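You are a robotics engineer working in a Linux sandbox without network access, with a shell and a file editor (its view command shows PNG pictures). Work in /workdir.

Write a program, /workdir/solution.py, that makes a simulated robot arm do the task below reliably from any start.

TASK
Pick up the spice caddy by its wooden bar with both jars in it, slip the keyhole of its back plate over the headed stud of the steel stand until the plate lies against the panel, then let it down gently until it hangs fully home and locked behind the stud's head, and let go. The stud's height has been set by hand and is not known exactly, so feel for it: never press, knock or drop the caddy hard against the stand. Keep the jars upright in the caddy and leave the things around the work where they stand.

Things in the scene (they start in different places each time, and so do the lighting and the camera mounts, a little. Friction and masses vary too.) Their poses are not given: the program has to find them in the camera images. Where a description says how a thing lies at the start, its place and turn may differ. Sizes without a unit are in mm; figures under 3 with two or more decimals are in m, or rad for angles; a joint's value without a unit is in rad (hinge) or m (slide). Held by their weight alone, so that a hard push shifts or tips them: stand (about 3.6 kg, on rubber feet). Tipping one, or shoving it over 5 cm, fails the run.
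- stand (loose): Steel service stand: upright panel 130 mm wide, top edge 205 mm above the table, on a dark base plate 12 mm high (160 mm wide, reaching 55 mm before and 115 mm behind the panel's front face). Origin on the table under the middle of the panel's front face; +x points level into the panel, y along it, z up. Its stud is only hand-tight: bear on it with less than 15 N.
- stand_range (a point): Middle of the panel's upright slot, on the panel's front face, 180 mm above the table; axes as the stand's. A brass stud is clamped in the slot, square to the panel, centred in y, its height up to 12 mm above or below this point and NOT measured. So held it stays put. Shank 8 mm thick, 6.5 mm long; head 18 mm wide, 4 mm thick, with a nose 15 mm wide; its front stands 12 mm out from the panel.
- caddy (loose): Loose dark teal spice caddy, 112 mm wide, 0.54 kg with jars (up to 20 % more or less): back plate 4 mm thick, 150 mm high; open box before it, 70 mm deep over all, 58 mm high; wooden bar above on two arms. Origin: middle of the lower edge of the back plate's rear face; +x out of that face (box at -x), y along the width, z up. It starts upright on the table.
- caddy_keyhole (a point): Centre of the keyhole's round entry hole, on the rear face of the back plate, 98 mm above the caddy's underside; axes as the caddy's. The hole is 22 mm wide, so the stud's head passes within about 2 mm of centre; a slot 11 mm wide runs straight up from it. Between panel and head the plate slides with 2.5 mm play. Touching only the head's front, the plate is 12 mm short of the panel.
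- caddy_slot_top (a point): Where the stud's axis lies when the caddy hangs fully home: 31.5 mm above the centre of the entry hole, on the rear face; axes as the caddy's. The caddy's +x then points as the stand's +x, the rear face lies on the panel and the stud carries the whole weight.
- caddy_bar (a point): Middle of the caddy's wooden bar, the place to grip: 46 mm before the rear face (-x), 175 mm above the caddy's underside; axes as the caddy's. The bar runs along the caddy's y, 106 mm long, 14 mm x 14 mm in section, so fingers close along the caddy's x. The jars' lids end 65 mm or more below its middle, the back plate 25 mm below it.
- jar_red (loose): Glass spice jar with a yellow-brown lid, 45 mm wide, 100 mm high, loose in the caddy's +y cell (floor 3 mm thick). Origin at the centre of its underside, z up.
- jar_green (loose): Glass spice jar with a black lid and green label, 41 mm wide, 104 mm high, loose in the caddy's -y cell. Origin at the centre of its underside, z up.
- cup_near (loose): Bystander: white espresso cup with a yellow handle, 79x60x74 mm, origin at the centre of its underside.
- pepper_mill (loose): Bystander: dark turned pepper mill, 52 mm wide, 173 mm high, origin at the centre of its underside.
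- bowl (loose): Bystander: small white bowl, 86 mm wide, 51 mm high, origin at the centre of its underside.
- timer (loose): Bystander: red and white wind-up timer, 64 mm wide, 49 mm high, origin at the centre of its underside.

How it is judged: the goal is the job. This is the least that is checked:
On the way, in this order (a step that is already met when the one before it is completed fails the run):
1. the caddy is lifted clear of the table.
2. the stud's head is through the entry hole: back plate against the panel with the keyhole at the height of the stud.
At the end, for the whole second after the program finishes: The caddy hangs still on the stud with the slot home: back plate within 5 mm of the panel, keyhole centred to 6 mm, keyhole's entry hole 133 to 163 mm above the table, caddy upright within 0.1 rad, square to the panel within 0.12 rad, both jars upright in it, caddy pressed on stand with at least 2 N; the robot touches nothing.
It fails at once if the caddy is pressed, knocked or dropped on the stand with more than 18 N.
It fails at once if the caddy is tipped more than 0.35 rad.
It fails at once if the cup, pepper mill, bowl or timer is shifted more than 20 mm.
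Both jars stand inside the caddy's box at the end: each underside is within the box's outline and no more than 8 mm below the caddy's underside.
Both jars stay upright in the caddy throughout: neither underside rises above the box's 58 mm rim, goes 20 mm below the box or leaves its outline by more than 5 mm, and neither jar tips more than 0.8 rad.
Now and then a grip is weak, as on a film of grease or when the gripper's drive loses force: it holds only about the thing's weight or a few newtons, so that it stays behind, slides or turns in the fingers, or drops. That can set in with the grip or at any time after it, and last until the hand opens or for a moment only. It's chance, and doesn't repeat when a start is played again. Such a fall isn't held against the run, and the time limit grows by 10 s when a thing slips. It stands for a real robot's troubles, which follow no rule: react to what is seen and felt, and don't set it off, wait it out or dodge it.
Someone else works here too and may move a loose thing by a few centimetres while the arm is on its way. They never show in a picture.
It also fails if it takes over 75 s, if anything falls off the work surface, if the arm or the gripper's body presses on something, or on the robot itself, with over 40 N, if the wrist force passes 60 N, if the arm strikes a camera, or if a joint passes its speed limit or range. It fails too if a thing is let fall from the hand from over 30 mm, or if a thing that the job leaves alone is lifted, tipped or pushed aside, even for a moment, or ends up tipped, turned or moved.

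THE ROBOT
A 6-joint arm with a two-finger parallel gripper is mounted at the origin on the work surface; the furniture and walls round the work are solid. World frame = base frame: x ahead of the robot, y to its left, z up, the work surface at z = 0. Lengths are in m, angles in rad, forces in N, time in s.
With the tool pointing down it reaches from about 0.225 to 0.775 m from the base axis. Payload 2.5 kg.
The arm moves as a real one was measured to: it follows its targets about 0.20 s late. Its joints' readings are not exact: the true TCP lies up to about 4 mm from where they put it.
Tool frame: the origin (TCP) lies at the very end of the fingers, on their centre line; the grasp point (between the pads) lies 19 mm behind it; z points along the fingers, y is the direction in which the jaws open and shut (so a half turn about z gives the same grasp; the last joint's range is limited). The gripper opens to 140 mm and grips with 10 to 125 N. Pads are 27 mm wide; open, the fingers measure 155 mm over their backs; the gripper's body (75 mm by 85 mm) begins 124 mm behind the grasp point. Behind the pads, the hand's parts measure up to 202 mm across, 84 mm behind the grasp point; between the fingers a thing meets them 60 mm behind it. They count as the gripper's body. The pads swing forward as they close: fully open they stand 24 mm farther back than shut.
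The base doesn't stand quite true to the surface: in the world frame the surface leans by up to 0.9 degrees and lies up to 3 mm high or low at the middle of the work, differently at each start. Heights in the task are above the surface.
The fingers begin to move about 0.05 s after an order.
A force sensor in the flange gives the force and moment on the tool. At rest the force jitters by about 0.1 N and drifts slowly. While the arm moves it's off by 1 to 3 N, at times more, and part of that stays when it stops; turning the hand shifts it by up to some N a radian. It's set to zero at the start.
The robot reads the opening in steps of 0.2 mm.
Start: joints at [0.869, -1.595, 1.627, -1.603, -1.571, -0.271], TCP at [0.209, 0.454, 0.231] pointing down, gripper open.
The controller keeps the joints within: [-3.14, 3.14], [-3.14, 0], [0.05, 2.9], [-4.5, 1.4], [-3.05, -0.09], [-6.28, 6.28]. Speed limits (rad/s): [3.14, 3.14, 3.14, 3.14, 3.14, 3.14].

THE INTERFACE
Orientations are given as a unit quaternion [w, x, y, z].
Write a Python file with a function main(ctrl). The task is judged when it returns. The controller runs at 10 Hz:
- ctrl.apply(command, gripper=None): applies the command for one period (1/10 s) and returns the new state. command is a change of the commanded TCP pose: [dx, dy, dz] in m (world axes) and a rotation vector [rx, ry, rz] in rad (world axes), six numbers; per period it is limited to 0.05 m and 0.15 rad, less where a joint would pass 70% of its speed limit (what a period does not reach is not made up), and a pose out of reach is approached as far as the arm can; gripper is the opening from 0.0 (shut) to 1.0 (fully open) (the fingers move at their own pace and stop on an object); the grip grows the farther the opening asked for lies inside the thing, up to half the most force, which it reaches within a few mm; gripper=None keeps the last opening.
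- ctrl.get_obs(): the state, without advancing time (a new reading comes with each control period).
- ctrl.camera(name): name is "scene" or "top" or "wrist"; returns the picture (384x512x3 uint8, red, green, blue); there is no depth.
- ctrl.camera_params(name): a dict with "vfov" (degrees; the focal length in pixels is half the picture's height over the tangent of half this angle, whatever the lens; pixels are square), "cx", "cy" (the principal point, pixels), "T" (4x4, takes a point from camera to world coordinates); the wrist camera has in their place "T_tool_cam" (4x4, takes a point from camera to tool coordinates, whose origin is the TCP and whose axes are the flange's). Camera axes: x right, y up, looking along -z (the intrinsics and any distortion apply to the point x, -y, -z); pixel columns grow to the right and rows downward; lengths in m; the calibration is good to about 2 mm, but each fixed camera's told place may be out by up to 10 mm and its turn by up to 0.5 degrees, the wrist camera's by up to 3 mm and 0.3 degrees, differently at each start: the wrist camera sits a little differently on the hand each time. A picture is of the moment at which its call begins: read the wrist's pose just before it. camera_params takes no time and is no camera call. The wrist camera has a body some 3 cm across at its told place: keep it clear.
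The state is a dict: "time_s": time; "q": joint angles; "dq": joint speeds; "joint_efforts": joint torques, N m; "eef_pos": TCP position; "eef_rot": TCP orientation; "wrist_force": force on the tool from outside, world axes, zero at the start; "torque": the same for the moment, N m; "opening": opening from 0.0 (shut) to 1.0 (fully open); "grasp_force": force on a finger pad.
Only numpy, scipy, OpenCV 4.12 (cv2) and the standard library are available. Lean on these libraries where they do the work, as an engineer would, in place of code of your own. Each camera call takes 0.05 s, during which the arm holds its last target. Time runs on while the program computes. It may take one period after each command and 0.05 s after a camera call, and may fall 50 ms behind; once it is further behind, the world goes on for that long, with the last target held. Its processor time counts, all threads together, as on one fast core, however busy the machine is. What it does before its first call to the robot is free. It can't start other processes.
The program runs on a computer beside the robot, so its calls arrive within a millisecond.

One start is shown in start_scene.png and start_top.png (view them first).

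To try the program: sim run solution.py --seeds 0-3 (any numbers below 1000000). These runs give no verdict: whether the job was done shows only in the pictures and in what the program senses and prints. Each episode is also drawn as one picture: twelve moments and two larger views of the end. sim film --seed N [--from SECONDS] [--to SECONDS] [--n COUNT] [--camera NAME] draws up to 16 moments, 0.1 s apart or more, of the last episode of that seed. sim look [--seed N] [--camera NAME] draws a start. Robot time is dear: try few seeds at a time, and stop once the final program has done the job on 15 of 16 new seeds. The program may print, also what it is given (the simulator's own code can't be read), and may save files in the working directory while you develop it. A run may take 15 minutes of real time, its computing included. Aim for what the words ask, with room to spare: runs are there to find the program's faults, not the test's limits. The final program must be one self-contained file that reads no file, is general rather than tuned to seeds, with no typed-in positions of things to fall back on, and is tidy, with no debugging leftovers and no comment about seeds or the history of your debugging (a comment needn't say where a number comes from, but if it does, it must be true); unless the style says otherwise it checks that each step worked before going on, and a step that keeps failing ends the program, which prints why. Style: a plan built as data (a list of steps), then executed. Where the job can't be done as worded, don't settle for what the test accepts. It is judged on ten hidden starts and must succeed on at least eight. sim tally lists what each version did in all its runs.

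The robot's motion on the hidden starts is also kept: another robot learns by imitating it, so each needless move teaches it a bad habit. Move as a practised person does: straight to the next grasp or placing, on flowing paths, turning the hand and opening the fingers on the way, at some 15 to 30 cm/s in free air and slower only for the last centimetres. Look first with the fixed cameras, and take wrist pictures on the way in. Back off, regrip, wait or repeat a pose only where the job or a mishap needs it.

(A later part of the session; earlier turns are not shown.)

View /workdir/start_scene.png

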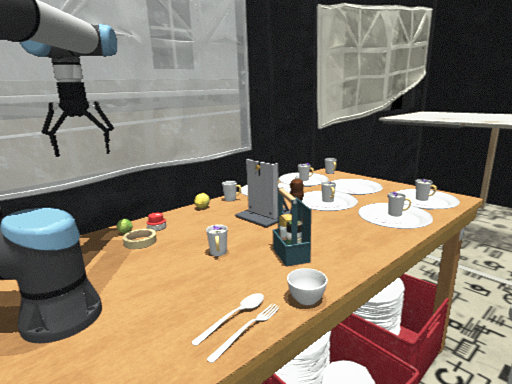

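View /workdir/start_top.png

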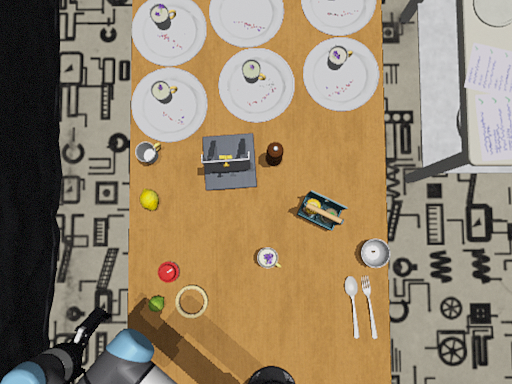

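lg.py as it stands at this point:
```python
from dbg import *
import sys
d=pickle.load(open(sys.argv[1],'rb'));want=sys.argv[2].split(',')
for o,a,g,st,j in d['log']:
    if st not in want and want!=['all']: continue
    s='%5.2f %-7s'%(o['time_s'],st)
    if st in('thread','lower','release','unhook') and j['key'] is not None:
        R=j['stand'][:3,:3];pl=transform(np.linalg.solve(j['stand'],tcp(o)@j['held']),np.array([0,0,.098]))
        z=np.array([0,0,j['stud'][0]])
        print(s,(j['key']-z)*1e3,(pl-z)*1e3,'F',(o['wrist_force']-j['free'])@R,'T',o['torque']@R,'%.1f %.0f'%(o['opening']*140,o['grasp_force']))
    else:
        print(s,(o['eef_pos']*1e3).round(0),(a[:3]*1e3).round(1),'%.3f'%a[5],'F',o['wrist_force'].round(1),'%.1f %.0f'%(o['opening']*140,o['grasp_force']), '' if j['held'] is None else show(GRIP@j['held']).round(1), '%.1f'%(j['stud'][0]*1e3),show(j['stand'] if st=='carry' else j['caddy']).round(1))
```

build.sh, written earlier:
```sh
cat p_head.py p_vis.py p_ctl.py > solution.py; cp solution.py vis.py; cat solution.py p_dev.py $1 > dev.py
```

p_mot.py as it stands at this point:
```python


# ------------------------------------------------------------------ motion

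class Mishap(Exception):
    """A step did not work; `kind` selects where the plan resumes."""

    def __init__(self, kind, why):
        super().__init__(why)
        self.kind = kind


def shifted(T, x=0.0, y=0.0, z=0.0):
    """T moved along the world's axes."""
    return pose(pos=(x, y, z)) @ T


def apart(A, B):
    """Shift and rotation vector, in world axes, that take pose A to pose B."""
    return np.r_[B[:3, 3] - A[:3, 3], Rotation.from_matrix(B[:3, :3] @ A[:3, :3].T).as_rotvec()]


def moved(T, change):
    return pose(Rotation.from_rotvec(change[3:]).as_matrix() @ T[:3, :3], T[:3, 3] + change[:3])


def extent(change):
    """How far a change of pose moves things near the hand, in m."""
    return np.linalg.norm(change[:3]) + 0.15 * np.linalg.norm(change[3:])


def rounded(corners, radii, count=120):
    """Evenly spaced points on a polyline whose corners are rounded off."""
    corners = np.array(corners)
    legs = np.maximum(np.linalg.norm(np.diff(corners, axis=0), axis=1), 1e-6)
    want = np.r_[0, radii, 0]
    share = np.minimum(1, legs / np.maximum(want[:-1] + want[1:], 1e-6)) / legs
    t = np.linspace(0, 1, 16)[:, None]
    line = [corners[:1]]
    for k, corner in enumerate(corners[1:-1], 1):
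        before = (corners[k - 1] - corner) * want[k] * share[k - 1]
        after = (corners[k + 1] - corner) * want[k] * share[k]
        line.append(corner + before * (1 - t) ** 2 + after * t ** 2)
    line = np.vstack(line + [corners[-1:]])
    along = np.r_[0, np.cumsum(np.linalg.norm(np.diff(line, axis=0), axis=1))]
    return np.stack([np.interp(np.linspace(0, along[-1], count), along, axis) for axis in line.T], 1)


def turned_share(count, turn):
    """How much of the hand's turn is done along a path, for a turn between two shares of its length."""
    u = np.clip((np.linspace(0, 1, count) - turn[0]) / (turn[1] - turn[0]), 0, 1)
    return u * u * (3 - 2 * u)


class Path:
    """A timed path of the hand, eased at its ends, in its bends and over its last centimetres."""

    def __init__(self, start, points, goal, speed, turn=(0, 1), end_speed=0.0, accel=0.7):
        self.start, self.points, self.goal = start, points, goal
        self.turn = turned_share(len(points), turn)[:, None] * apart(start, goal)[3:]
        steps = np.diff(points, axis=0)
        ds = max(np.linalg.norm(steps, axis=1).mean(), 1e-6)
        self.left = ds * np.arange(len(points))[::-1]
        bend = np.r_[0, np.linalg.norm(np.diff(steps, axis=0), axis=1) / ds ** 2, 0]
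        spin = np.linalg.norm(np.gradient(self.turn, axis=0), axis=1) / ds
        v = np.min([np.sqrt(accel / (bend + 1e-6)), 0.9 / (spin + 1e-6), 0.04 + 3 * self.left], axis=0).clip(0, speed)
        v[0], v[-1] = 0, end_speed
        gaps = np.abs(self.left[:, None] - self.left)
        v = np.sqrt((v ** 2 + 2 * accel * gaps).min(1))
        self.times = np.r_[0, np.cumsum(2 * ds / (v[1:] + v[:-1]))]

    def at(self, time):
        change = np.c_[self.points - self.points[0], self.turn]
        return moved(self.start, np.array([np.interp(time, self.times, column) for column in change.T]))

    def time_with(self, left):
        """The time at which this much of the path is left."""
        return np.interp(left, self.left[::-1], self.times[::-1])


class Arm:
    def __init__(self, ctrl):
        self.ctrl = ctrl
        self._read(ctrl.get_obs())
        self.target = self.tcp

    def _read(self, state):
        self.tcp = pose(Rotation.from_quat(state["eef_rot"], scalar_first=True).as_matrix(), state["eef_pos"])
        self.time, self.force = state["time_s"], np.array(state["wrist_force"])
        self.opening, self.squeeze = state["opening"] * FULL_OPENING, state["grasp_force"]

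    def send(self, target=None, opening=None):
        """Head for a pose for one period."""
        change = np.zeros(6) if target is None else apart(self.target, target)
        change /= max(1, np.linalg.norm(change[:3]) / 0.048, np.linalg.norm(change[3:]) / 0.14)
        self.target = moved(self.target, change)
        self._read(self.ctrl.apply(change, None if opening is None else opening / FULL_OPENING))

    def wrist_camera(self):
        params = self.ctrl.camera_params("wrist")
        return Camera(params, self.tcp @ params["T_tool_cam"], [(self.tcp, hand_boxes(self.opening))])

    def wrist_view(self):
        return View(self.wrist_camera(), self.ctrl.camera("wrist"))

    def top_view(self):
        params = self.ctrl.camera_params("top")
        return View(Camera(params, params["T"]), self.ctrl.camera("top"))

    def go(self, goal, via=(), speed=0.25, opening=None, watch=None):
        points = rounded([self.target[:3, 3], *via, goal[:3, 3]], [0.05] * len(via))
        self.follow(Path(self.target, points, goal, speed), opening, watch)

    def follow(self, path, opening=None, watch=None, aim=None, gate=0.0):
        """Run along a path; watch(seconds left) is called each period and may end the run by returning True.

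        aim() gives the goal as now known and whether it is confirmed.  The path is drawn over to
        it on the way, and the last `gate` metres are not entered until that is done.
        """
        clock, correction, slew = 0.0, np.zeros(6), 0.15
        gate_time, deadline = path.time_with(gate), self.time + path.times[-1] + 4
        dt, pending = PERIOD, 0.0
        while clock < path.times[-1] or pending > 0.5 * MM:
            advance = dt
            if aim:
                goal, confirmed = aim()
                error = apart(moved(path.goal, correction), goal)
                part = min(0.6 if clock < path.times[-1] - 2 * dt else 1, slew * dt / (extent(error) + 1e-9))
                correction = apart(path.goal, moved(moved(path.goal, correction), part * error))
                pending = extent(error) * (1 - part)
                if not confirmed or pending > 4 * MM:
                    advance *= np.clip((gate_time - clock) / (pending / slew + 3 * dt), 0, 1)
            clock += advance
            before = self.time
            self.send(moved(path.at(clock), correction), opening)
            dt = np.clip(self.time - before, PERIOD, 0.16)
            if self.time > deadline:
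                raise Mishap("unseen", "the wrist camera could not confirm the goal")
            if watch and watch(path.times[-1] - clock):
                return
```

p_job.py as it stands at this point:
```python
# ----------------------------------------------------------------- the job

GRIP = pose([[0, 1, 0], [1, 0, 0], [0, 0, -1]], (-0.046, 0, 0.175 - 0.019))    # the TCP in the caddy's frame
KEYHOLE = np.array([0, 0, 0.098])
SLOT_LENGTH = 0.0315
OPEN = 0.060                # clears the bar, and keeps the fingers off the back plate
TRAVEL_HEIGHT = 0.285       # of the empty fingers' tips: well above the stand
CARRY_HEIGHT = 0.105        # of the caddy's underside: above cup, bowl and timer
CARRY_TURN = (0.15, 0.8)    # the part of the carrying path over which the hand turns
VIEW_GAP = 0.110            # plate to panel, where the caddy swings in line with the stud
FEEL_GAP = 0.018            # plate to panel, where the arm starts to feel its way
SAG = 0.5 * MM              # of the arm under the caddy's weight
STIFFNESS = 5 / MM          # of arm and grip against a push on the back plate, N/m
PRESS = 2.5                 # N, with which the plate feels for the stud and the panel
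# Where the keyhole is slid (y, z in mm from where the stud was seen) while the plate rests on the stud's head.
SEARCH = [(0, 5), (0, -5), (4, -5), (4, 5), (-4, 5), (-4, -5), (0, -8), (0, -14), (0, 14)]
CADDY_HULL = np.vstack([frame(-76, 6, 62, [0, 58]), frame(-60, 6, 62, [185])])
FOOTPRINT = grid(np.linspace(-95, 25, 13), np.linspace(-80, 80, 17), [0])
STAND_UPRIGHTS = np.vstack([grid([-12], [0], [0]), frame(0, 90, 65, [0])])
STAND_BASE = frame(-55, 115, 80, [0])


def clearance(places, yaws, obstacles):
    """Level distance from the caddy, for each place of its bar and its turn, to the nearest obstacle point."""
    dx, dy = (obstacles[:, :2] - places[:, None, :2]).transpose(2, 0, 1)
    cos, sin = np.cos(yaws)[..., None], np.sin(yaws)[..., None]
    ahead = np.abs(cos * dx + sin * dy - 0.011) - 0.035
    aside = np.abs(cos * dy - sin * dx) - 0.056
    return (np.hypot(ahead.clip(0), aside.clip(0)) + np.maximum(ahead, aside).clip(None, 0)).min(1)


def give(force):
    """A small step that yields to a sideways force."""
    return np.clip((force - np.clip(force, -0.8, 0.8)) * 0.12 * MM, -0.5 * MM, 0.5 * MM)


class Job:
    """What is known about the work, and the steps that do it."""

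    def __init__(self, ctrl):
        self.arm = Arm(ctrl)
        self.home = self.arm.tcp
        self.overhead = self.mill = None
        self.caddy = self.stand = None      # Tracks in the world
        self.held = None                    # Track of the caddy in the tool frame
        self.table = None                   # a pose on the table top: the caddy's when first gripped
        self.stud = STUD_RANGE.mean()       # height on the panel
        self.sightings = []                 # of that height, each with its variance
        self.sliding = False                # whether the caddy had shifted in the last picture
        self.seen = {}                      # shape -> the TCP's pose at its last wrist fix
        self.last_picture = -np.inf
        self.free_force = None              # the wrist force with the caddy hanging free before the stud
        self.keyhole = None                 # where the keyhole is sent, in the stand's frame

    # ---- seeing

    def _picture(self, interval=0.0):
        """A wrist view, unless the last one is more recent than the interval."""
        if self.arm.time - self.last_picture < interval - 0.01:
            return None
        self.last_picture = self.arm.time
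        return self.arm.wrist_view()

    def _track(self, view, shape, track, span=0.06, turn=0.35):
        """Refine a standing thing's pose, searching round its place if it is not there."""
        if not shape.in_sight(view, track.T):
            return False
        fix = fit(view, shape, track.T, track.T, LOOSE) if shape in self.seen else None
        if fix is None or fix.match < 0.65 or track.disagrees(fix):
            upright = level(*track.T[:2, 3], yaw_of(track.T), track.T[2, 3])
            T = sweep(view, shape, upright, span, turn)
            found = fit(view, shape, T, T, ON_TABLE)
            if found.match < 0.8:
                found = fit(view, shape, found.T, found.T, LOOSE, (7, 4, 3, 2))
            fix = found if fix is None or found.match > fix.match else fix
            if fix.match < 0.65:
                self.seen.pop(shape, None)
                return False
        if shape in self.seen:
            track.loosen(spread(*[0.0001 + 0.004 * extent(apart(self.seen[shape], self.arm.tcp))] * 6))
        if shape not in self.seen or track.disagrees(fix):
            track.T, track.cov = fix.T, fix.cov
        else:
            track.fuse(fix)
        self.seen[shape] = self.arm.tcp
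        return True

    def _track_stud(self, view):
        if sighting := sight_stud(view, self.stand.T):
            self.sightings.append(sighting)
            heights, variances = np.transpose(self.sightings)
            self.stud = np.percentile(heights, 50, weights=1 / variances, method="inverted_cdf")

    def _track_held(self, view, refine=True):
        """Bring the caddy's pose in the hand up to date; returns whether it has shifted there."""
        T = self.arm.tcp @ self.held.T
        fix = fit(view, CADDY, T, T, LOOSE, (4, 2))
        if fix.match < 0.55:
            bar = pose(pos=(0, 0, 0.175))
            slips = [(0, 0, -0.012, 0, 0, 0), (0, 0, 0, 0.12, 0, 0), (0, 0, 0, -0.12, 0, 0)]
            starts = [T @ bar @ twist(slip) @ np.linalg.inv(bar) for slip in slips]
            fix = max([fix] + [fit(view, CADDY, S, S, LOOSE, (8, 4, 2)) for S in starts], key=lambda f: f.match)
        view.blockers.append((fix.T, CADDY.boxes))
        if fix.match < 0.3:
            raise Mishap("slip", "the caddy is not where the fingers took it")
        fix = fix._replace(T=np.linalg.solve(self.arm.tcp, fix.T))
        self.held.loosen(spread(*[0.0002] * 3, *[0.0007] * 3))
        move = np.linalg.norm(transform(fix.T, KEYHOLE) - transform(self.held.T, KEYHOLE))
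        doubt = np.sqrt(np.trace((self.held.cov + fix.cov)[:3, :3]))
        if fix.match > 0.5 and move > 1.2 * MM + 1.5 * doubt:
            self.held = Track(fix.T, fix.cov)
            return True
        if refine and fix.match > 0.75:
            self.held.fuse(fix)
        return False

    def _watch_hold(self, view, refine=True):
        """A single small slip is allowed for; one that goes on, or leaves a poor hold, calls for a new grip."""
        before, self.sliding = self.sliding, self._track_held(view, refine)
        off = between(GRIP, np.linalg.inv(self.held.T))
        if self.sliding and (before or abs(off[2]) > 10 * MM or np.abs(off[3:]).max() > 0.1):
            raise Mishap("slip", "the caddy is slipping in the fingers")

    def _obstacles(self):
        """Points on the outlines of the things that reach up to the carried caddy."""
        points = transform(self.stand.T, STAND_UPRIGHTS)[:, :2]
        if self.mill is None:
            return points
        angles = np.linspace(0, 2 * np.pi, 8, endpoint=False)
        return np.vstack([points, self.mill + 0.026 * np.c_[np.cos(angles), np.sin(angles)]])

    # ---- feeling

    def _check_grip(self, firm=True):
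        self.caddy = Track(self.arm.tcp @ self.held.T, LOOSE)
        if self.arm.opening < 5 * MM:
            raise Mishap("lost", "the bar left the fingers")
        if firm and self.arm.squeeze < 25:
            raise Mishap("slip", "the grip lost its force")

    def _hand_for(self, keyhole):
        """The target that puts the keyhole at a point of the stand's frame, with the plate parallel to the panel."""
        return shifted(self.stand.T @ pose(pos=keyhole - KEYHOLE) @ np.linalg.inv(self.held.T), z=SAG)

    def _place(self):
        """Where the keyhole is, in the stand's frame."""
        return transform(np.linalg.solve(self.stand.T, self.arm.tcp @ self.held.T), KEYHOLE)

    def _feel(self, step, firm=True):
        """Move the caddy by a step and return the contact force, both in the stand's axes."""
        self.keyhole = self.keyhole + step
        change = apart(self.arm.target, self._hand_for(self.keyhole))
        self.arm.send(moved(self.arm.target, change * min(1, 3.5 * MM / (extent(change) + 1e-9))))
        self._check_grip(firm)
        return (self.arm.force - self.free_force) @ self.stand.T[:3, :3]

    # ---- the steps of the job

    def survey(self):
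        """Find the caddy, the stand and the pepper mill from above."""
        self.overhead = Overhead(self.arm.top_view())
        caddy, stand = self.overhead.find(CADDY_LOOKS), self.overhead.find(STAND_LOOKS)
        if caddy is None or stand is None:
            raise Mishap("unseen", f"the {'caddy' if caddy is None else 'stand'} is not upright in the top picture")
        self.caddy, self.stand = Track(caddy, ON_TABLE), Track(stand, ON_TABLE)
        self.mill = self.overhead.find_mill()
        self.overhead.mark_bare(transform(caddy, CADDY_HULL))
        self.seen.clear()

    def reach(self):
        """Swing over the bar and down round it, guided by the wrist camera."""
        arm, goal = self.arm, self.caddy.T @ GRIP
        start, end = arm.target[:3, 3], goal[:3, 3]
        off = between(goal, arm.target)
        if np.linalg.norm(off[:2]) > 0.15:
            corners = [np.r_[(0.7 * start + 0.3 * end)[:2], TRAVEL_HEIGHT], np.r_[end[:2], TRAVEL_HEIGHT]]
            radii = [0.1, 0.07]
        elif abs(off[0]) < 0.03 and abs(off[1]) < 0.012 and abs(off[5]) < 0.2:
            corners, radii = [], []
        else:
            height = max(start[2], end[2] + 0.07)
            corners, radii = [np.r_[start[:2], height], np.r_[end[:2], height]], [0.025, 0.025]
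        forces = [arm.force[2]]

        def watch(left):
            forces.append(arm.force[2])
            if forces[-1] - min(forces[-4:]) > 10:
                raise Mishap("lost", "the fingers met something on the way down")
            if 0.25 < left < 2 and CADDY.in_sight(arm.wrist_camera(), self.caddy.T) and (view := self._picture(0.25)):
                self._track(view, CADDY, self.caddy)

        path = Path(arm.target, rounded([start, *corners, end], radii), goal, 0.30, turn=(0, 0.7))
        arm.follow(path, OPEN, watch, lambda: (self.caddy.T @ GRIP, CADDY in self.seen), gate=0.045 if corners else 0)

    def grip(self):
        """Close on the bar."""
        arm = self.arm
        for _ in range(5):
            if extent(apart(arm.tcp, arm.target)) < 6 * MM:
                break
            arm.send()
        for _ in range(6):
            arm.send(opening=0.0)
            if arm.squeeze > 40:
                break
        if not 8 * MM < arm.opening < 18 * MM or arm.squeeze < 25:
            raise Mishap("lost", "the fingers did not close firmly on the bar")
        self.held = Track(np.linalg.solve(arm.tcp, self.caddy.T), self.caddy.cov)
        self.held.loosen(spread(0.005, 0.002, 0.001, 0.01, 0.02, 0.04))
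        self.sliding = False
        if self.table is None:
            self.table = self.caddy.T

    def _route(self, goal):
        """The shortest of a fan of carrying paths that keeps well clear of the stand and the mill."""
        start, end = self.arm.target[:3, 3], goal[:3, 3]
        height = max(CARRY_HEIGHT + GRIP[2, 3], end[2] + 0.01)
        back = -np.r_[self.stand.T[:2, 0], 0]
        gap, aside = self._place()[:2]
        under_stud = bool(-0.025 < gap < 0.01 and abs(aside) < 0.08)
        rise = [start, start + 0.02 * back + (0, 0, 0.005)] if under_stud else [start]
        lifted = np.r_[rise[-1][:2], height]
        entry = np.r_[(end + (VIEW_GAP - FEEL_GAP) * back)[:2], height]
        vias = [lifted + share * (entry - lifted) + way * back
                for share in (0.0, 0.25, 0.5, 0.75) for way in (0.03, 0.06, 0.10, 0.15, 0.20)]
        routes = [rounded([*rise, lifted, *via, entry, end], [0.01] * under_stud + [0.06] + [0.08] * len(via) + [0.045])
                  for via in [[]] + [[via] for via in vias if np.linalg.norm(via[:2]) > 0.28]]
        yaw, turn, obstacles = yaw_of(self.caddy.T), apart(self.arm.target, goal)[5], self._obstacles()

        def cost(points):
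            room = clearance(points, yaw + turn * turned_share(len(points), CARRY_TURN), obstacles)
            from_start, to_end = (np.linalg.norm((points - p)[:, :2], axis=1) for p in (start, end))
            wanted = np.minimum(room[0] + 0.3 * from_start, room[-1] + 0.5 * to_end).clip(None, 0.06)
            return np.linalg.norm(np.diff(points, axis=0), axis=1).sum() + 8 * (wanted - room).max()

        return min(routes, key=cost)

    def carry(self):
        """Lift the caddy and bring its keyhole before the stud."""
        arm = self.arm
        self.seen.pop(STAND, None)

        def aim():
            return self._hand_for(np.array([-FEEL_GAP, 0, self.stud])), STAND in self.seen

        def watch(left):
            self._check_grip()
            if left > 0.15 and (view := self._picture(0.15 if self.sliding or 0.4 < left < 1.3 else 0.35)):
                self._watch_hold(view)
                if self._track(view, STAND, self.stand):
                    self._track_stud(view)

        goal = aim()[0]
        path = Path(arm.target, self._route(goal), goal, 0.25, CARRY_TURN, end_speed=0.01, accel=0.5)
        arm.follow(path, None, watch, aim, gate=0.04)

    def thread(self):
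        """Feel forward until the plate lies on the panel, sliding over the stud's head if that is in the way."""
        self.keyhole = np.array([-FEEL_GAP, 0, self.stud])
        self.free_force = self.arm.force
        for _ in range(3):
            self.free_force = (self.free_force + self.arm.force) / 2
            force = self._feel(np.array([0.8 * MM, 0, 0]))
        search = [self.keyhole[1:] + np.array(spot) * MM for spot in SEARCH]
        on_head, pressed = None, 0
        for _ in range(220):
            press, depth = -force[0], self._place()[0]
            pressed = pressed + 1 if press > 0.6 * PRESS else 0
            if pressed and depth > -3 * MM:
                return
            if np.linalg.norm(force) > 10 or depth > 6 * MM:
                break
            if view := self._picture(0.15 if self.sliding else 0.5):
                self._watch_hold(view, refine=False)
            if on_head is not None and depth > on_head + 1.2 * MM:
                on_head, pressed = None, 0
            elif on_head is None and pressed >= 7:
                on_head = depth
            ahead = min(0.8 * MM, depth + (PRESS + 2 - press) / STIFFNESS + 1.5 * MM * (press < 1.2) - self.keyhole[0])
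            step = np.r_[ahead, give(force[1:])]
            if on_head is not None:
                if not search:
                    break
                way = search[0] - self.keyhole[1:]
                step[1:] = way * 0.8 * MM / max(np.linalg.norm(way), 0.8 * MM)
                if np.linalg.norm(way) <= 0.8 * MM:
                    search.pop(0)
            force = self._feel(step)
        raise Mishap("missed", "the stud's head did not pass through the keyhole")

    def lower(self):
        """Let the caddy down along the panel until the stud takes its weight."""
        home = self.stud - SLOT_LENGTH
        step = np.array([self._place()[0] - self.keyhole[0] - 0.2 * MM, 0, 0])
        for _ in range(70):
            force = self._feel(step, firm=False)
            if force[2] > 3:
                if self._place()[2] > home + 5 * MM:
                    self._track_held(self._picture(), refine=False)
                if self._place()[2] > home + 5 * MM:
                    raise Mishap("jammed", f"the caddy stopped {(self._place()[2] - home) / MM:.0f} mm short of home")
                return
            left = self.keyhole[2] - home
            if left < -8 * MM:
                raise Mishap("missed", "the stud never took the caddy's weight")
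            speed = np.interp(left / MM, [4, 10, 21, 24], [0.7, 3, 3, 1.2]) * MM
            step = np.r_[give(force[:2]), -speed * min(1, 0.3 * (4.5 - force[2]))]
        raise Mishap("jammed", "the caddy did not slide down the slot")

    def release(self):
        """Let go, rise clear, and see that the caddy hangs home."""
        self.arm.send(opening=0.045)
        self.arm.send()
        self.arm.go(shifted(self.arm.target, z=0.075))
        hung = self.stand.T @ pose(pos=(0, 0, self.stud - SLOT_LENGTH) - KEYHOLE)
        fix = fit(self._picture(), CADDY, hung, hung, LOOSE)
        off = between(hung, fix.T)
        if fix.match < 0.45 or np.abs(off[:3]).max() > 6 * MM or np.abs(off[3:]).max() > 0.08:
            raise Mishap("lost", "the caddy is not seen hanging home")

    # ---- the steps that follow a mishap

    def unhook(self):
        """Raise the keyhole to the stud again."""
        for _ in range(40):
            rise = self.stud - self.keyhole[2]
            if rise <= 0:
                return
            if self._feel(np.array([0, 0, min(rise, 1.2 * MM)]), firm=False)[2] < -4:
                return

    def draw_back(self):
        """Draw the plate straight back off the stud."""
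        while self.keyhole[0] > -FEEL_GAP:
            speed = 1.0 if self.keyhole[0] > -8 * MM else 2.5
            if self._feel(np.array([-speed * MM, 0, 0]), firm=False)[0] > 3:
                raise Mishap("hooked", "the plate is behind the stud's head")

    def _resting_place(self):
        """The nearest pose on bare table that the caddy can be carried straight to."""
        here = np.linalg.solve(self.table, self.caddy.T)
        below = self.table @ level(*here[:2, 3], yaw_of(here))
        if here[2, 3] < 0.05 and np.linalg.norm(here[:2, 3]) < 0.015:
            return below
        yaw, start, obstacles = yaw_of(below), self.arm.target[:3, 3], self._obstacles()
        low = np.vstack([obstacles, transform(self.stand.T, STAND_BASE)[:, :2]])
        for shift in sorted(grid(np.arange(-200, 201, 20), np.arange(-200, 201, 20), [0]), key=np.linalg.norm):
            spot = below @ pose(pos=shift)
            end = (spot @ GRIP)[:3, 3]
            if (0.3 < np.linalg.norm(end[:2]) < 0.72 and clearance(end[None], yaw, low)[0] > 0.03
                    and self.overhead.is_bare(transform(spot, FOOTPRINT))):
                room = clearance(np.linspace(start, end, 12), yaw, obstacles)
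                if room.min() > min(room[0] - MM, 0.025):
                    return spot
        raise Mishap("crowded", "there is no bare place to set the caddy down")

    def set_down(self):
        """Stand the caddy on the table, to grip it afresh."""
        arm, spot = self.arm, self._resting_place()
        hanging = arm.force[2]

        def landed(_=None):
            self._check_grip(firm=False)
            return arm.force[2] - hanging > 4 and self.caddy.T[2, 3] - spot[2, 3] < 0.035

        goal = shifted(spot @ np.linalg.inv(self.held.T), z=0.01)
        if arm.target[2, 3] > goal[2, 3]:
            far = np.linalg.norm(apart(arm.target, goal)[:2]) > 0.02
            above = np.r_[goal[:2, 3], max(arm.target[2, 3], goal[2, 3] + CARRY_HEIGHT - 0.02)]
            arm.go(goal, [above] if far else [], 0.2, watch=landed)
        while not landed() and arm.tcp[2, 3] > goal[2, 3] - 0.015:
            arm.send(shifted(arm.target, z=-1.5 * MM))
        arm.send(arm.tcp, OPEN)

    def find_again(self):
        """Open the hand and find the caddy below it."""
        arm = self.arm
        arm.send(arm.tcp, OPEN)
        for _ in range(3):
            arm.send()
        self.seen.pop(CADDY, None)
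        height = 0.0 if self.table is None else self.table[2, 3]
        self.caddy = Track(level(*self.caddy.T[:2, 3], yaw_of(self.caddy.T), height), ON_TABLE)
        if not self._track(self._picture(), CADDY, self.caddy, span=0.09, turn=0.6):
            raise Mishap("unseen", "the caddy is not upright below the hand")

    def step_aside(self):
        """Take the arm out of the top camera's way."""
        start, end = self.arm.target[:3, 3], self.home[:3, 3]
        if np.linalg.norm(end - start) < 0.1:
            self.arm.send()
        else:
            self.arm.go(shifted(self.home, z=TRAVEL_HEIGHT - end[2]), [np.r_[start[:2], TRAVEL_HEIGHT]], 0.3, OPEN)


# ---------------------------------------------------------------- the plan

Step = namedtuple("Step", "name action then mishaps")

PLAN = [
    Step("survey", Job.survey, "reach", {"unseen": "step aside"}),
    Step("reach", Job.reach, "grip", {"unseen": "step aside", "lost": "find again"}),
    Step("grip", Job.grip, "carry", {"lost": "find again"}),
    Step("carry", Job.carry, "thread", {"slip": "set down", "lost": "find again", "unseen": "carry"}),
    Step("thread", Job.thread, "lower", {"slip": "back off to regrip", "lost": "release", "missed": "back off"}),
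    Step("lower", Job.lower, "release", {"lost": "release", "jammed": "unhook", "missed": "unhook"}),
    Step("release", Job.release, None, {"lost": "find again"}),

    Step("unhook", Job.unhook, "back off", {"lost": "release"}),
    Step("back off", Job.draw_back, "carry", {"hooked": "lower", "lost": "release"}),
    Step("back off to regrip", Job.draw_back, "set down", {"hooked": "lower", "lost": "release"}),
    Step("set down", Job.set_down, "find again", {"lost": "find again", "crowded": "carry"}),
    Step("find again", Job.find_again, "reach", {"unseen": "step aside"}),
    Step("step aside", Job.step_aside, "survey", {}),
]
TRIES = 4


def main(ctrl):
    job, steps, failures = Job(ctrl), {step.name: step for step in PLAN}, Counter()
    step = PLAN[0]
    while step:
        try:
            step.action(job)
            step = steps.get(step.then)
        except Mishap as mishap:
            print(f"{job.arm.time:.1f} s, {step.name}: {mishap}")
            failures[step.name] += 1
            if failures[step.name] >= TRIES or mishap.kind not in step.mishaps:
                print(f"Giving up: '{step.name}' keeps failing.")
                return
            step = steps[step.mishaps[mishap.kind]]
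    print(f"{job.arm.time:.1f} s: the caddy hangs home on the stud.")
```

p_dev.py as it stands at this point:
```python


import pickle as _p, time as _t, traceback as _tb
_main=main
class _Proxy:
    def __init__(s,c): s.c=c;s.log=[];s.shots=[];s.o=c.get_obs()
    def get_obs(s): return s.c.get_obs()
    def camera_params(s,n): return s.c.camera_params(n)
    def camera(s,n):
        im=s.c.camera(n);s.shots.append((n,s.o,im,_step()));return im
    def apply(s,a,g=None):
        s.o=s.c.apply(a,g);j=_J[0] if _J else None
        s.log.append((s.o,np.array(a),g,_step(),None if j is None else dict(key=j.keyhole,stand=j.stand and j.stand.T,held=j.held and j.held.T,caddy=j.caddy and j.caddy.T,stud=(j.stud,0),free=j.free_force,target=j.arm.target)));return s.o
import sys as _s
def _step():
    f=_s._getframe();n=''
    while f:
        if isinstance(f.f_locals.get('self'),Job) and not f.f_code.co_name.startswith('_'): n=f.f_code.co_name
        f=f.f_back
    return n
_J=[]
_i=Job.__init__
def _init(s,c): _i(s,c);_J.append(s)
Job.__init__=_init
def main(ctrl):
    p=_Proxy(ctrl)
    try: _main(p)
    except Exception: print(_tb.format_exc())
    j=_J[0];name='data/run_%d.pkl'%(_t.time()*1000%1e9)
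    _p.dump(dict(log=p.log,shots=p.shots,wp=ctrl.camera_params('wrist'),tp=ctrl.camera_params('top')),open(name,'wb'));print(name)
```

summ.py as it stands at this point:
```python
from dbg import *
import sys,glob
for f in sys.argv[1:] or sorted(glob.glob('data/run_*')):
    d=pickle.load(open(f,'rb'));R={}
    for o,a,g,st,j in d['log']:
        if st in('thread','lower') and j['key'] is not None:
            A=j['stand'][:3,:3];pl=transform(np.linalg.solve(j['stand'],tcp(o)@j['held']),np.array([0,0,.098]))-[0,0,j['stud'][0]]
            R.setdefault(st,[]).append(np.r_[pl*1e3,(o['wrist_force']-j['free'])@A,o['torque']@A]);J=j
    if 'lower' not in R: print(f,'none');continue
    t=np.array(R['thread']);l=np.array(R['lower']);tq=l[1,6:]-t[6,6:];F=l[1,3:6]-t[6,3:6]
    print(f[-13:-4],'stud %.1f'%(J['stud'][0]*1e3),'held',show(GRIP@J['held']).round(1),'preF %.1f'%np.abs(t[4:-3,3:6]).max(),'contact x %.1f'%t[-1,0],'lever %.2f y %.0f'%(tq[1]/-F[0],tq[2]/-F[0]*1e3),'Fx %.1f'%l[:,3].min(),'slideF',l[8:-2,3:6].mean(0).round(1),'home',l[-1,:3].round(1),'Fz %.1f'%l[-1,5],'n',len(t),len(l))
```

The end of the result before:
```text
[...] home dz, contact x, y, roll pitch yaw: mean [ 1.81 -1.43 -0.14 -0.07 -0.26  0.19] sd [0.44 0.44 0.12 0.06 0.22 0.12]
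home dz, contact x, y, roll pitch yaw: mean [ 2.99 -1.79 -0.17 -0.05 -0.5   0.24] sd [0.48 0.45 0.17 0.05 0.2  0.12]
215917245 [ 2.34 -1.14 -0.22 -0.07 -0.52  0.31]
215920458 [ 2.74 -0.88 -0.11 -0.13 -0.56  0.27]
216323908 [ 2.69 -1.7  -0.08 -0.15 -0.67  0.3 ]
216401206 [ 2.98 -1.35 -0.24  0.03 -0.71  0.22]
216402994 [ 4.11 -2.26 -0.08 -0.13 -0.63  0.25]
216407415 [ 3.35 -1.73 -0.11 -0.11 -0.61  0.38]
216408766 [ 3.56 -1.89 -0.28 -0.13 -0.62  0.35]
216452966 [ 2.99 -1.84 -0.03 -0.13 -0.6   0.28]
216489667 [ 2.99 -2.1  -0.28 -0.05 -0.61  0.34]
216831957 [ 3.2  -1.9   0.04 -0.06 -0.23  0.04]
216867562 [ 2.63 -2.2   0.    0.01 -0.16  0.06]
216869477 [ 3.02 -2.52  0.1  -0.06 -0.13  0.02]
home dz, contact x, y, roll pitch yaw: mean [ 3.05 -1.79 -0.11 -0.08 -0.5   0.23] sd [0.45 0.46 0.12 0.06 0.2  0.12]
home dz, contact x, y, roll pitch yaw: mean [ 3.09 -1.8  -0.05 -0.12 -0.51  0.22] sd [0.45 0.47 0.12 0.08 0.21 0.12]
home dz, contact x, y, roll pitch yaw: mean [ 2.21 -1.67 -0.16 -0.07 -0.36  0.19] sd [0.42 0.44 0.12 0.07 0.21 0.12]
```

```bash
cd /workdir; python3 lg.py data/run_216401206.pkl carry | tail -20; sim tally
```

```text
 4.50 carry   [554. 115. 260.] [ -9.2 -36.4  -0. ] 0.034 F [-0.3  2.5 -5.4] 11.5 61 [-1.6 -0.4 -0.9  0.   0.6 -0.3] 180.0 [ 623.6 -215.4    0.     0.     0.     2.9]
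 4.60 carry   [548.  88. 260.] [ -6.2 -24.2  -0. ] 0.024 F [-0.3  0.5 -4.9] 11.5 61 [-1.6 -0.4 -0.9  0.   0.6 -0.3] 180.0 [ 623.6 -215.4    0.     0.     0.     2.9]
 4.75 carry   [538.  52. 260.] [ -6.2 -24.2  -0. ] 0.025 F [-0.   0.7 -5.3] 11.5 61 [-1.6 -0.5 -0.8 -0.   0.6 -0.3] 180.0 [ 623.6 -215.4    0.     0.     0.     2.9]
 4.85 carry   [533.  31. 260.] [ -9.2 -36.3  -0. ] 0.037 F [-0.4  2.9 -6.5] 11.5 61 [-1.6 -0.5 -0.8 -0.   0.6 -0.3] 180.0 [ 623.6 -215.4    0.     0.     0.     2.9]
 4.95 carry   [526.   3. 260.] [ -6.2 -24.2  -0. ] 0.023 F [-1.5  0.5 -5.5] 11.5 61 [-1.6 -0.5 -0.8 -0.   0.6 -0.3] 180.0 [ 623.6 -215.4    0.     0.     0.     2.9]
 5.10 carry   [517. -33. 260.] [ -6.2 -24.2  -0. ] 0.021 F [-0.7  0.  -5.3] 11.5 61 [-1.5 -0.6 -0.8 -0.   0.5 -0.3] 180.0 [ 623.6 -215.4    0.     0.     0.     2.9]
 5.20 carry   [511. -54. 260.] [ -9.2 -36.4  -0. ] 0.026 F [-0.6  1.9 -5.5] 11.5 61 [-1.5 -0.6 -0.8 -0.   0.5 -0.3] 180.0 [ 623.6 -215.4    0.     0.     0.     2.9]
 5.30 carry   [505. -81. 260.] [ -6.2 -24.2  -0. ] 0.012 F [-0.3  0.1 -5.8] 11.5 61 [-1.5 -0.6 -0.8 -0.   0.5 -0.3] 180.0 [ 623.6 -215.4    0.     0.     0.     2.9]
 5.45 carry   [ 495. -117.  260.] [ -6.1 -24.2  -0. ] 0.007 F [-0.2  0.6 -4.8] 11.5 61 [-1.5 -0.6 -0.7 -0.   0.5 -0.3] 180.0 [ 623.6 -215.4    0.     0.     0.     2.9]
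 5.60 carry   [ 488. -145.  260.] [ -7.6 -25.8  -0.7] 0.004 F [-0.3  1.4 -5.2] 11.5 61 [-1.5 -0.5 -0.8 -0.   0.5 -0.3] 180.0 [ 625.7 -207.6   -0.4   -0.    -0.6    3. ]
 5.75 carry   [ 481. -170.  260.] [  1.1 -18.2  -2. ] 0.001 F [-0.9  1.  -4.7] 11.5 61 [-1.5 -0.4 -0.8  0.   0.5 -0.3] 180.0 [ 626.1 -207.6   -0.8    0.    -0.7    3. ]
 5.90 carry   [ 479. -191.  258.] [ 10.7 -10.7  -2.1] 0.001 F [-2.7  0.8 -5.2] 11.5 61 [-1.5 -0.4 -0.8  0.   0.5 -0.3] 183.6 [ 627.  -207.3   -2.3    0.2   -0.7    3. ]
 6.05 carry   [ 486. -204.  256.] [21.7 -3.3 -5.3] 0.000 F [-2.8 -0.2 -4.5] 11.5 61 [-1.5 -0.5 -0.8  0.   0.5 -0.3] 183.5 [ 627.1 -207.    -2.8    0.2   -0.7    3. ]
 6.20 carry   [ 502. -210.  252.] [-4.8 13.5 -0.3] 0.001 F [ 0.5 -2.  -5.3] 11.5 61 [-1.5 -0.5 -0.8 -0.   0.5 -0.3] 183.5 [ 613.7 -185.2   -2.     0.1   -0.7    3.1]
 6.35 carry   [ 505. -204.  250.] [-0.8  5.4 -0.6] 0.000 F [-0.7  0.7 -5.7] 11.5 61 [-1.5 -0.7 -0.9 -0.   0.6 -0.3] 183.4 [ 613.8 -185.2   -2.3    0.2   -0.7    3.1]
 6.50 carry   [ 506. -198.  249.] [19.3  3.  -5.1] 0.000 F [-2.9  0.5 -4.7] 11.5 61 [-1.6 -0.8 -0.9 -0.1  0.6 -0.3] 183.4 [ 613.9 -185.2   -2.5    0.2   -0.7    3.1]
 6.60 carry   [ 515. -195.  247.] [12.7  1.5 -3.2] 0.000 F [-1.3  0.5 -4.2] 11.5 61 [-1.6 -0.8 -0.9 -0.1  0.6 -0.3] 183.4 [ 613.9 -185.2   -2.5    0.2   -0.7    3.1]
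 6.70 carry   [ 526. -192.  244.] [ 5.4  0.6 -1.4] 0.000 F [-0.4  0.9 -5.4] 11.5 61 [-1.6 -0.8 -0.9 -0.1  0.6 -0.3] 183.4 [ 613.9 -185.2   -2.5    0.2   -0.7    3.1]
 6.80 carry   [ 535. -191.  241.] [ 3.   0.4 -0.8] 0.000 F [-0.4  0.2 -5.7] 11.5 61 [-1.6 -0.8 -0.9 -0.1  0.6 -0.3] 183.4 [ 613.9 -185.2   -2.5    0.2   -0.7    3.1]
 6.90 carry   [ 541. -190.  240.] [ 1.3  0.1 -0.3] -0.000 F [-0.4  0.3 -5.7] 11.5 61 [-1.6 -0.8 -0.9 -0.1  0.6 -0.3] 183.4 [ 613.9 -185.2   -2.5    0.2   -0.7    3.1]
version 1, cap.py: 2 runs, on seeds 0-1; peak wrist force 0 N, highest fall 0 mm, largest shift of a thing to be left alone 0 mm
version 2, cap.py: 10 runs, on seeds 2-11; peak wrist force 0 N, highest fall 0 mm, largest shift of a thing to be left alone 0 mm
version 3, ex1.py: 2 runs, on seeds 0-1; peak wrist force 6 N, highest fall 0 mm, largest shift of a thing to be left alone 0 mm
version 4, dev.py: 2 runs, on seeds 0-1; peak wrist force 8 N, highest fall 0 mm, largest shift of a thing to be left alone 0 mm
version 5, dev.py: 6 runs, on seeds 2-7; peak wrist force 8 N, highest fall 0 mm, largest shift of a thing to be left alone 0 mm
version 6, dev.py: 7 runs, on seeds 2-8; peak wrist force 7 N, highest fall 0 mm, largest shift of a thing to be left alone 0 mm
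version 7, dev.py: 4 runs, on seeds 9-12; peak wrist force 9 N, highest fall 1 mm, largest shift of a thing to be left alone 0 mm
The program as it stands hasn't run.
```

```bash
cd /workdir; python3 - <<'E'
def sub(s,a,b,n=1):
    assert s.count(a)>=1,a
    return s.replace(a,b)
s=open('p_mot.py').read()
s=sub(s,"end_speed=0.0, accel=0.7):","end_speed=0.0, accel=0.7, braking=3.0):")
s=sub(s,"v = np.min([np.sqrt(accel / (bend + 1e-6)), 0.9 / (spin + 1e-6), 0.04 + 3 * self.left], axis=0).clip(0, speed)",
"limits = [np.sqrt(accel / (bend + 1e-6)), 0.9 / (spin + 1e-6), 0.035 + braking * self.left]\n        v = np.min(limits, axis=0).clip(0, speed)")
s=sub(s,'''        self.time, self.force = state["time_s"], np.array(state["wrist_force"])
''','''        self.time, self.force, self.torque = state["time_s"], np.array(state["wrist_force"]), np.array(state["torque"])
''')
open('p_mot.py','w').write(s)

s=open('p_job.py').read()
s=sub(s,"KEYHOLE = np.array([0, 0, 0.098])\n","KEYHOLE = np.array([0, 0, 0.098])\nFELT_KEYHOLE = KEYHOLE + (1.7 * MM, 0, -1.8 * MM)    # with the edge fits' offset, as measured by touch\n")
s=sub(s,"FEEL_GAP = 0.018 ","FEEL_GAP = 0.019 ")
s=sub(s,"STIFFNESS = 5 / MM          # of arm and grip against a push on the back plate, N/m\n","STIFFNESS = 5 / MM          # of arm and grip against a push on the back plate, N/m\nLEVER = 0.37                # from the force sensor down to the keyhole\n")
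s=sub(s,"pose(pos=keyhole - KEYHOLE)","pose(pos=keyhole - FELT_KEYHOLE)")
s=sub(s,"self.arm.tcp @ self.held.T), KEYHOLE)","self.arm.tcp @ self.held.T), FELT_KEYHOLE)")
s=sub(s,"self.stud - SLOT_LENGTH) - KEYHOLE)","self.stud - SLOT_LENGTH) - FELT_KEYHOLE)")
s=sub(s,"        self.free_force = None              # the wrist force with the caddy hanging free before the stud\n",
"        self.last_opening = 0.0             # at the last picture; a slide in the fingers changes it a little\n        self.free_load = None               # force and moment with the caddy hanging free before the stud\n")
s=sub(s,'''        self.last_picture = self.arm.time
        return self.arm.wrist_view()
''','''        self.last_picture, self.last_opening = self.arm.time, self.arm.opening
        return self.arm.wrist_view()

    def _held_picture(self, interval):
        """As _picture, but at once if there is a sign of slipping."""
        suspect = self.sliding or abs(self.arm.opening - self.last_opening) > 0.15 * MM
        return self._picture(0.0 if suspect else interval)
''')
s=sub(s,"if self.arm.time - self.last_picture < interval - 0.01:","if self.arm.time - self.last_picture < interval - 0.01:")
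s=sub(s,"0.0001 + 0.004 * extent","0.0002 + 0.01 * extent")
s=sub(s,"        if fix.match < 0.3:\n","        if refine and fix.match < 0.3:\n")
s=sub(s,'''        return (self.arm.force - self.free_force) @ self.stand.T[:3, :3]
''','''        force, moment = (np.array([self.arm.force, self.arm.torque]) - self.free_load) @ self.stand.T[:3, :3]
        # Over the long lever, the moment tells the level forces far more cleanly than the force reading does.
        return np.array([(GRIP[0, 3] * force[2] - moment[1]) / LEVER, moment[0] / LEVER, force[2]])
''')
s=sub(s,'''            if 0.25 < left < 2 and CADDY.in_sight(arm.wrist_camera(), self.caddy.T) and (view := self._picture(0.25)):
                self._track(view, CADDY, self.caddy)
''','''            if 0.2 < left < 2 and CADDY.in_sight(arm.wrist_camera(), self.caddy.T):
                if view := self._picture(0.15 if left < 1.3 else 0.35):
                    self._track(view, CADDY, self.caddy)
''')
s=sub(s,"goal, 0.30, turn=(0, 0.7))","goal, 0.30, turn=(0, 0.7), braking=2.0)")
s=sub(s,"(view := self._picture(0.15 if self.sliding or 0.4 < left < 1.3 else 0.35))","(view := self._held_picture(0.15 if left < 1.7 else 0.45))")
s=sub(s,"            if left > 0.15 and (view :=","            if left > 0 and (view :=")
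s=sub(s,"end_speed=0.01, accel=0.5)","end_speed=0.01, accel=0.5, braking=1.4)")
a=s.index("        self.free_force = self.arm.force\n");b=s.index("    def release")
s=s[:a]+'''        self.free_load = np.array([self.arm.force, self.arm.torque])
        for _ in range(4):
            self._feel(np.array([1.0 * MM, 0, 0]))
            self.free_load = (self.free_load + [self.arm.force, self.arm.torque]) / 2
        search = [self.keyhole[1:] + np.array(spot) * MM for spot in SEARCH]
        force, on_head, pressed = np.zeros(3), None, 0
        for _ in range(220):
            if view := self._held_picture(1.0):
                self._watch_hold(view, refine=False)
            press, depth = -force[0], self._place()[0]
            pressed = pressed + 1 if press > 0.4 * PRESS else 0
            if pressed and depth > -2.5 * MM:
                self.keyhole[0] = depth - press / STIFFNESS + 0.4 * MM
                return
            if np.linalg.norm(force) > 10 or depth > 6 * MM:
                break
            if on_head is not None and depth > on_head + 1.0 * MM:
                on_head, pressed = None, 0
            elif on_head is None and pressed >= 3:
                on_head = depth
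            lead = 2.5 * MM if press < 0.5 else 0.5 * MM + (PRESS - press) / STIFFNESS
            step = np.r_[min(0.8 * MM, depth + lead - self.keyhole[0]), give(force[1:])]
            if on_head is not None:
                if not search:
                    break
                way = search[0] - self.keyhole[1:]
                if np.linalg.norm(way) < 0.8 * MM or -force[1:] @ way > 3 * np.linalg.norm(way):
                    search.pop(0)
                else:
                    step[1:] = 0.8 * MM * way / np.linalg.norm(way)
            force = self._feel(step)
        raise Mishap("missed", "the stud's head did not pass through the keyhole")

    def lower(self):
        """Let the caddy down along the panel until the stud takes its weight."""
        home, step = self.stud - SLOT_LENGTH, np.array([0, 0, -1.0 * MM])
        for tick in range(70):
            force = self._feel(step, firm=False)
            stopped_short = force[2] > 3 and self._place()[2] > home + 4 * MM
            if view := self._held_picture(0.0 if stopped_short else np.inf):
                before = self._place()
                self.sliding = self._track_held(view, refine=False)
                self.keyhole = self.keyhole + self._place() - before
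            if force[2] > 3:
                if self._place()[2] > home + 4 * MM:
                    raise Mishap("jammed", f"the caddy stopped {(self._place()[2] - home) / MM:.0f} mm short of home")
                return
            left = self.keyhole[2] - home
            if left < -8 * MM:
                raise Mishap("missed", "the stud never took the caddy's weight")
            speed = np.interp(left / MM, [3, 9, 21, 24], [0.7, 3, 3, 1.2]) * MM
            step = np.r_[give(force[:2]) * (tick > 1), -speed * min(1, 0.3 * (4.5 - force[2]))]
        raise Mishap("jammed", "the caddy did not slide down the slot")

'''+s[b:]
s=sub(s,"        self.arm.send(opening=0.045)\n","        self.arm.send(self.arm.tcp, opening=0.045)\n")
open('p_job.py','w').write(s)
E
sed -i 's/free=j.free_force,/free=None if j.free_load is None else j.free_load[0],/' p_dev.py; sed -i 's/np.array(\[0,0,.098\])/FELT_KEYHOLE/' lg.py summ.py; sh build.sh; mv data/run_* old/; sim run dev.py --seeds 12 | grep -v drawn; python3 lg.py data/run_*.pkl thread,lower,release | head -56
```

```text
seed 12: ran (13.65 s)
  peaks (forces smoothed over 0.04 s; joint_speed as a share of its limit): {'wrist_N': 6.45, 'joint_speed': 0.29}
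  printed:
    12.3 s: the caddy hangs home on the stud.
    data/run_217351287.pkl
1 run
 6.50 thread  [-18.   0.   0.] [-20.66   0.02   0.2 ] F [-0.77  0.01  0.1 ] T [0.01 0.01 0.02] 11.3 61
 6.60 thread  [-17.   0.   0.] [-19.36   0.06  -0.04] F [-0.16 -0.03  0.06] T [0.02 0.03 0.02] 11.3 61
 6.70 thread  [-16.   0.   0.] [-18.2    0.04  -0.1 ] F [-0.14 -0.02  0.45] T [0.02 0.04 0.02] 11.3 61
 6.80 thread  [-15.   0.   0.] [-17.18   0.05  -0.09] F [0.21 0.38 0.28] T [-0.01  0.04  0.02] 11.3 61
 6.90 thread  [-14.68   0.     0.  ] [-16.2    0.09  -0.13] F [-0.03  0.14 -0.21] T [-0.    0.03  0.  ] 11.3 61
 7.00 thread  [-13.88   0.     0.  ] [-15.49   0.05  -0.15] F [0.07 0.21 0.05] T [-0.01  0.07  0.  ] 11.3 61
 7.10 thread  [-13.08   0.     0.  ] [-14.77   0.09  -0.13] F [-0.09  0.11  0.13] T [0.   0.05 0.01] 11.3 61
 7.20 thread  [-12.28   0.     0.  ] [-14.04   0.    -0.13] F [-0.16 -0.03  0.01] T [0.01 0.05 0.02] 11.3 61
 7.30 thread  [-11.54   0.     0.  ] [-13.28   0.03  -0.14] F [-0.27 -0.07 -0.19] T [-0.01  0.04  0.01] 11.3 61
 7.45 thread  [-10.78   0.     0.  ] [-12.26   0.04  -0.14] F [-0.03 -0.25  0.09] T [-0.    0.04  0.02] 11.3 61
 7.55 thread  [-9.98  0.    0.  ] [-11.59   0.09  -0.11] F [ 0.29 -0.13 -0.16] T [0.   0.04 0.03] 11.3 61
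 7.65 thread  [-9.18  0.    0.  ] [-10.92   0.04  -0.13] F [-0.19 -0.1  -0.11] T [0.02 0.03 0.02] 11.3 61
 7.75 thread  [-8.42  0.    0.  ] [-10.14   0.06  -0.12] F [-0.41 -0.14 -0.18] T [-0.    0.04  0.02] 11.3 61
 7.85 thread  [-7.64  0.    0.  ] [-9.36  0.01 -0.1 ] F [-0.14 -0.09 -0.23] T [0.01 0.04 0.01] 11.3 61
 7.95 thread  [-6.86  0.    0.  ] [-8.6   0.01 -0.15] F [-0.01 -0.2  -0.25] T [0.01 0.04 0.02] 11.3 61
 8.05 thread  [-6.1  0.   0. ] [-7.79  0.03 -0.1 ] F [-0.15 -0.2  -0.05] T [0.01 0.06 0.02] 11.3 61
 8.15 thread  [-5.3  0.   0. ] [-7.03  0.03 -0.09] F [-0.25 -0.12 -0.02] T [0.01 0.04 0.03] 11.3 61
 8.25 thread  [-4.53  0.    0.  ] [-6.29  0.01 -0.12] F [ 0.11  0.05 -0.26] T [0.01 0.04 0.02] 11.3 61
 8.35 thread  [-3.79  0.    0.  ] [-5.47  0.01 -0.13] F [-0.16 -0.13 -0.16] T [0.01 0.04 0.02] 11.3 61
 8.50 thread  [-2.99  0.    0.  ] [-4.48  0.04 -0.15] F [-0.09  0.11 -0.38] T [-0.    0.04  0.01] 11.3 61
 8.60 thread  [-2.19  0.    0.  ] [-3.87  0.06 -0.13] F [-0.11 -0.   -0.36] T [-0.    0.04  0.01] 11.3 61
 8.70 thread  [-1.39  0.    0.  ] [-3.12  0.04 -0.13] F [-0.12  0.06 -0.2 ] T [-0.01  0.04  0.01] 11.3 61
 8.80 thread  [-0.62  0.    0.  ] [-2.38  0.03 -0.18] F [-0.27  0.14 -0.31] T [0.   0.04 0.01] 11.3 61
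 8.90 thread  [0.12 0.   0.  ] [-1.59  0.05 -0.17] F [-0.5  -0.02 -0.17] T [-0.    0.02  0.02] 11.3 61
 9.00 thread  [0.91 0.   0.  ] [-0.83  0.07 -0.15] F [-0.13  0.21 -0.18] T [-0.    0.04  0.  ] 11.3 61
 9.10 thread  [1.67 0.   0.  ] [-0.04  0.09 -0.14] F [-0.1   0.03  0.25] T [-0.01  0.05  0.02] 11.3 61
 9.20 thread  [0.58 0.   0.  ] [ 0.59  0.04 -0.18] F [-2.07 -0.05  0.42] T [ 0.02  0.77 -0.07] 11.3 61
 9.30 lower   [ 0.58  0.   -1.  ] [ 0.9   0.05 -0.38] F [-3.71  0.15  0.7 ] T [ 0.01  1.45 -0.12] 11.3 62
 9.40 lower   [ 0.58  0.   -2.2 ] [ 0.68 -0.05 -0.81] F [-2.17 -0.18  0.43] T [-0.04  0.86 -0.08] 11.3 62
 9.50 lower   [ 0.58  0.   -3.4 ] [ 0.45  0.04 -1.56] F [-0.84 -0.07  0.53] T [ 0.01  0.44 -0.04] 11.3 61
 9.60 lower   [ 0.54  0.   -4.6 ] [ 0.33  0.04 -2.68] F [-0.37 -0.11  0.03] T [ 0.    0.24 -0.01] 11.3 61
 9.70 lower   [ 0.54  0.   -5.8 ] [ 0.26  0.03 -3.77] F [-0.01 -0.05 -0.17] T [0.01 0.14 0.  ] 11.3 61
 9.80 lower   [ 0.54  0.   -7.  ] [ 0.23  0.06 -4.96] F [-0.16 -0.31 -0.05] T [0.01 0.12 0.02] 11.3 61
 9.90 lower   [ 0.54  0.   -8.2 ] [ 0.24  0.05 -6.13] F [-0.22 -0.3  -0.01] T [0.01 0.11 0.02] 11.3 61
10.00 lower   [ 0.54  0.   -9.82] [ 0.23  0.07 -7.36] F [-0.12  0.09  0.13] T [-0.01  0.11 -0.01] 11.3 61
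10.10 lower   [  0.54   0.   -12.41] [ 0.23  0.05 -8.77] F [-0.17  0.1  -0.26] T [-0.01  0.13  0.  ] 11.3 61
10.20 lower   [  0.54   0.   -15.41] [  0.23   0.05 -10.77] F [-0.1  -0.09 -0.08] T [-0.02  0.16 -0.01] 11.3 61
10.30 lower   [  0.54   0.   -18.41] [  0.22   0.05 -13.26] F [ 0.19  0.03 -0.25] T [-0.01  0.16 -0.01] 11.3 61
10.40 lower   [  0.54   0.   -21.41] [  0.18   0.06 -16.14] F [-0.34 -0.27  0.64] T [-0.01  0.24 -0.01] 11.3 61
10.50 lower   [  0.54   0.   -24.41] [  0.17   0.07 -19.  ] F [-0.56  0.01  0.11] T [ 0.01  0.25 -0.02] 11.3 61
10.60 lower   [  0.54   0.   -26.68] [  0.15   0.05 -22.01] F [-0.56 -0.01  0.08] T [-0.01  0.25 -0.02] 11.3 61
10.70 lower   [  0.54   0.   -28.08] [  0.17   0.03 -24.55] F [-0.35  0.11  0.23] T [-0.    0.17 -0.  ] 11.3 61
10.80 lower   [  0.54   0.   -28.94] [  0.13   0.01 -26.64] F [ 0.08 -0.22  0.07] T [0.01 0.15 0.01] 11.3 61
10.90 lower   [  0.54   0.   -29.64] [  0.16   0.06 -28.04] F [-0.46 -0.38 -0.05] T [0.01 0.16 0.01] 11.3 61
11.00 lower   [  0.54   0.   -30.34] [  0.17   0.06 -28.96] F [-0.06 -0.25  0.17] T [0.02 0.16 0.01] 11.3 61
11.10 lower   [  0.54   0.   -31.04] [  0.16   0.07 -29.82] F [-0.52 -0.16 -0.06] T [-0.    0.18  0.  ] 11.3 62
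11.20 lower   [  0.54   0.   -31.74] [  0.2    0.02 -30.36] F [-1.99 -0.15  3.81] T [ 0.1   0.68 -0.04] 11.3 62
11.30 release [  0.54   0.   -31.74] [  0.37  -0.01 -30.72] F [-0.01 -0.12  4.71] T [ 0.01 -0.02  0.02] 21.3 0
11.40 release [  0.54   0.   -31.74] [  0.38  -0.03 -30.6 ] F [-0.36 -0.07  5.09] T [0.02 0.   0.04] 44.0 0
11.50 release [  0.54   0.   -31.74] [  0.26  -0.01 -30.31] F [-0.01 -0.23  4.83] T [0.02 0.   0.01] 45.0 0
11.60 release [  0.54   0.   -31.74] [  0.16   0.02 -28.38] F [-0.11  0.02  4.74] T [0.01 0.   0.01] 45.0 0
11.70 release [  0.54   0.   -31.74] [  0.2    0.02 -22.22] F [-0.38  0.4   3.69] T [-0.   -0.01  0.02] 45.0 0
11.80 release [  0.54   0.   -31.74] [  0.46  -0.03 -10.84] F [-0.26  0.22  3.71] T [ 0.   -0.02  0.01] 45.0 0
11.90 release [  0.54   0.   -31.74] [ 0.81 -0.11  2.71] F [0.54 0.47 4.54] T [-0.01 -0.01  0.01] 45.0 0
12.00 release [  0.54   0.   -31.74] [ 0.97 -0.14 15.1 ] F [ 0.56 -0.48  4.75] T [-0.   -0.01  0.01] 45.0 0
12.10 release [  0.54   0.   -31.74] [ 1.04 -0.13 25.3 ] F [ 0.22 -0.43  5.05] T [ 0.   -0.03  0.02] 45.0 0
```

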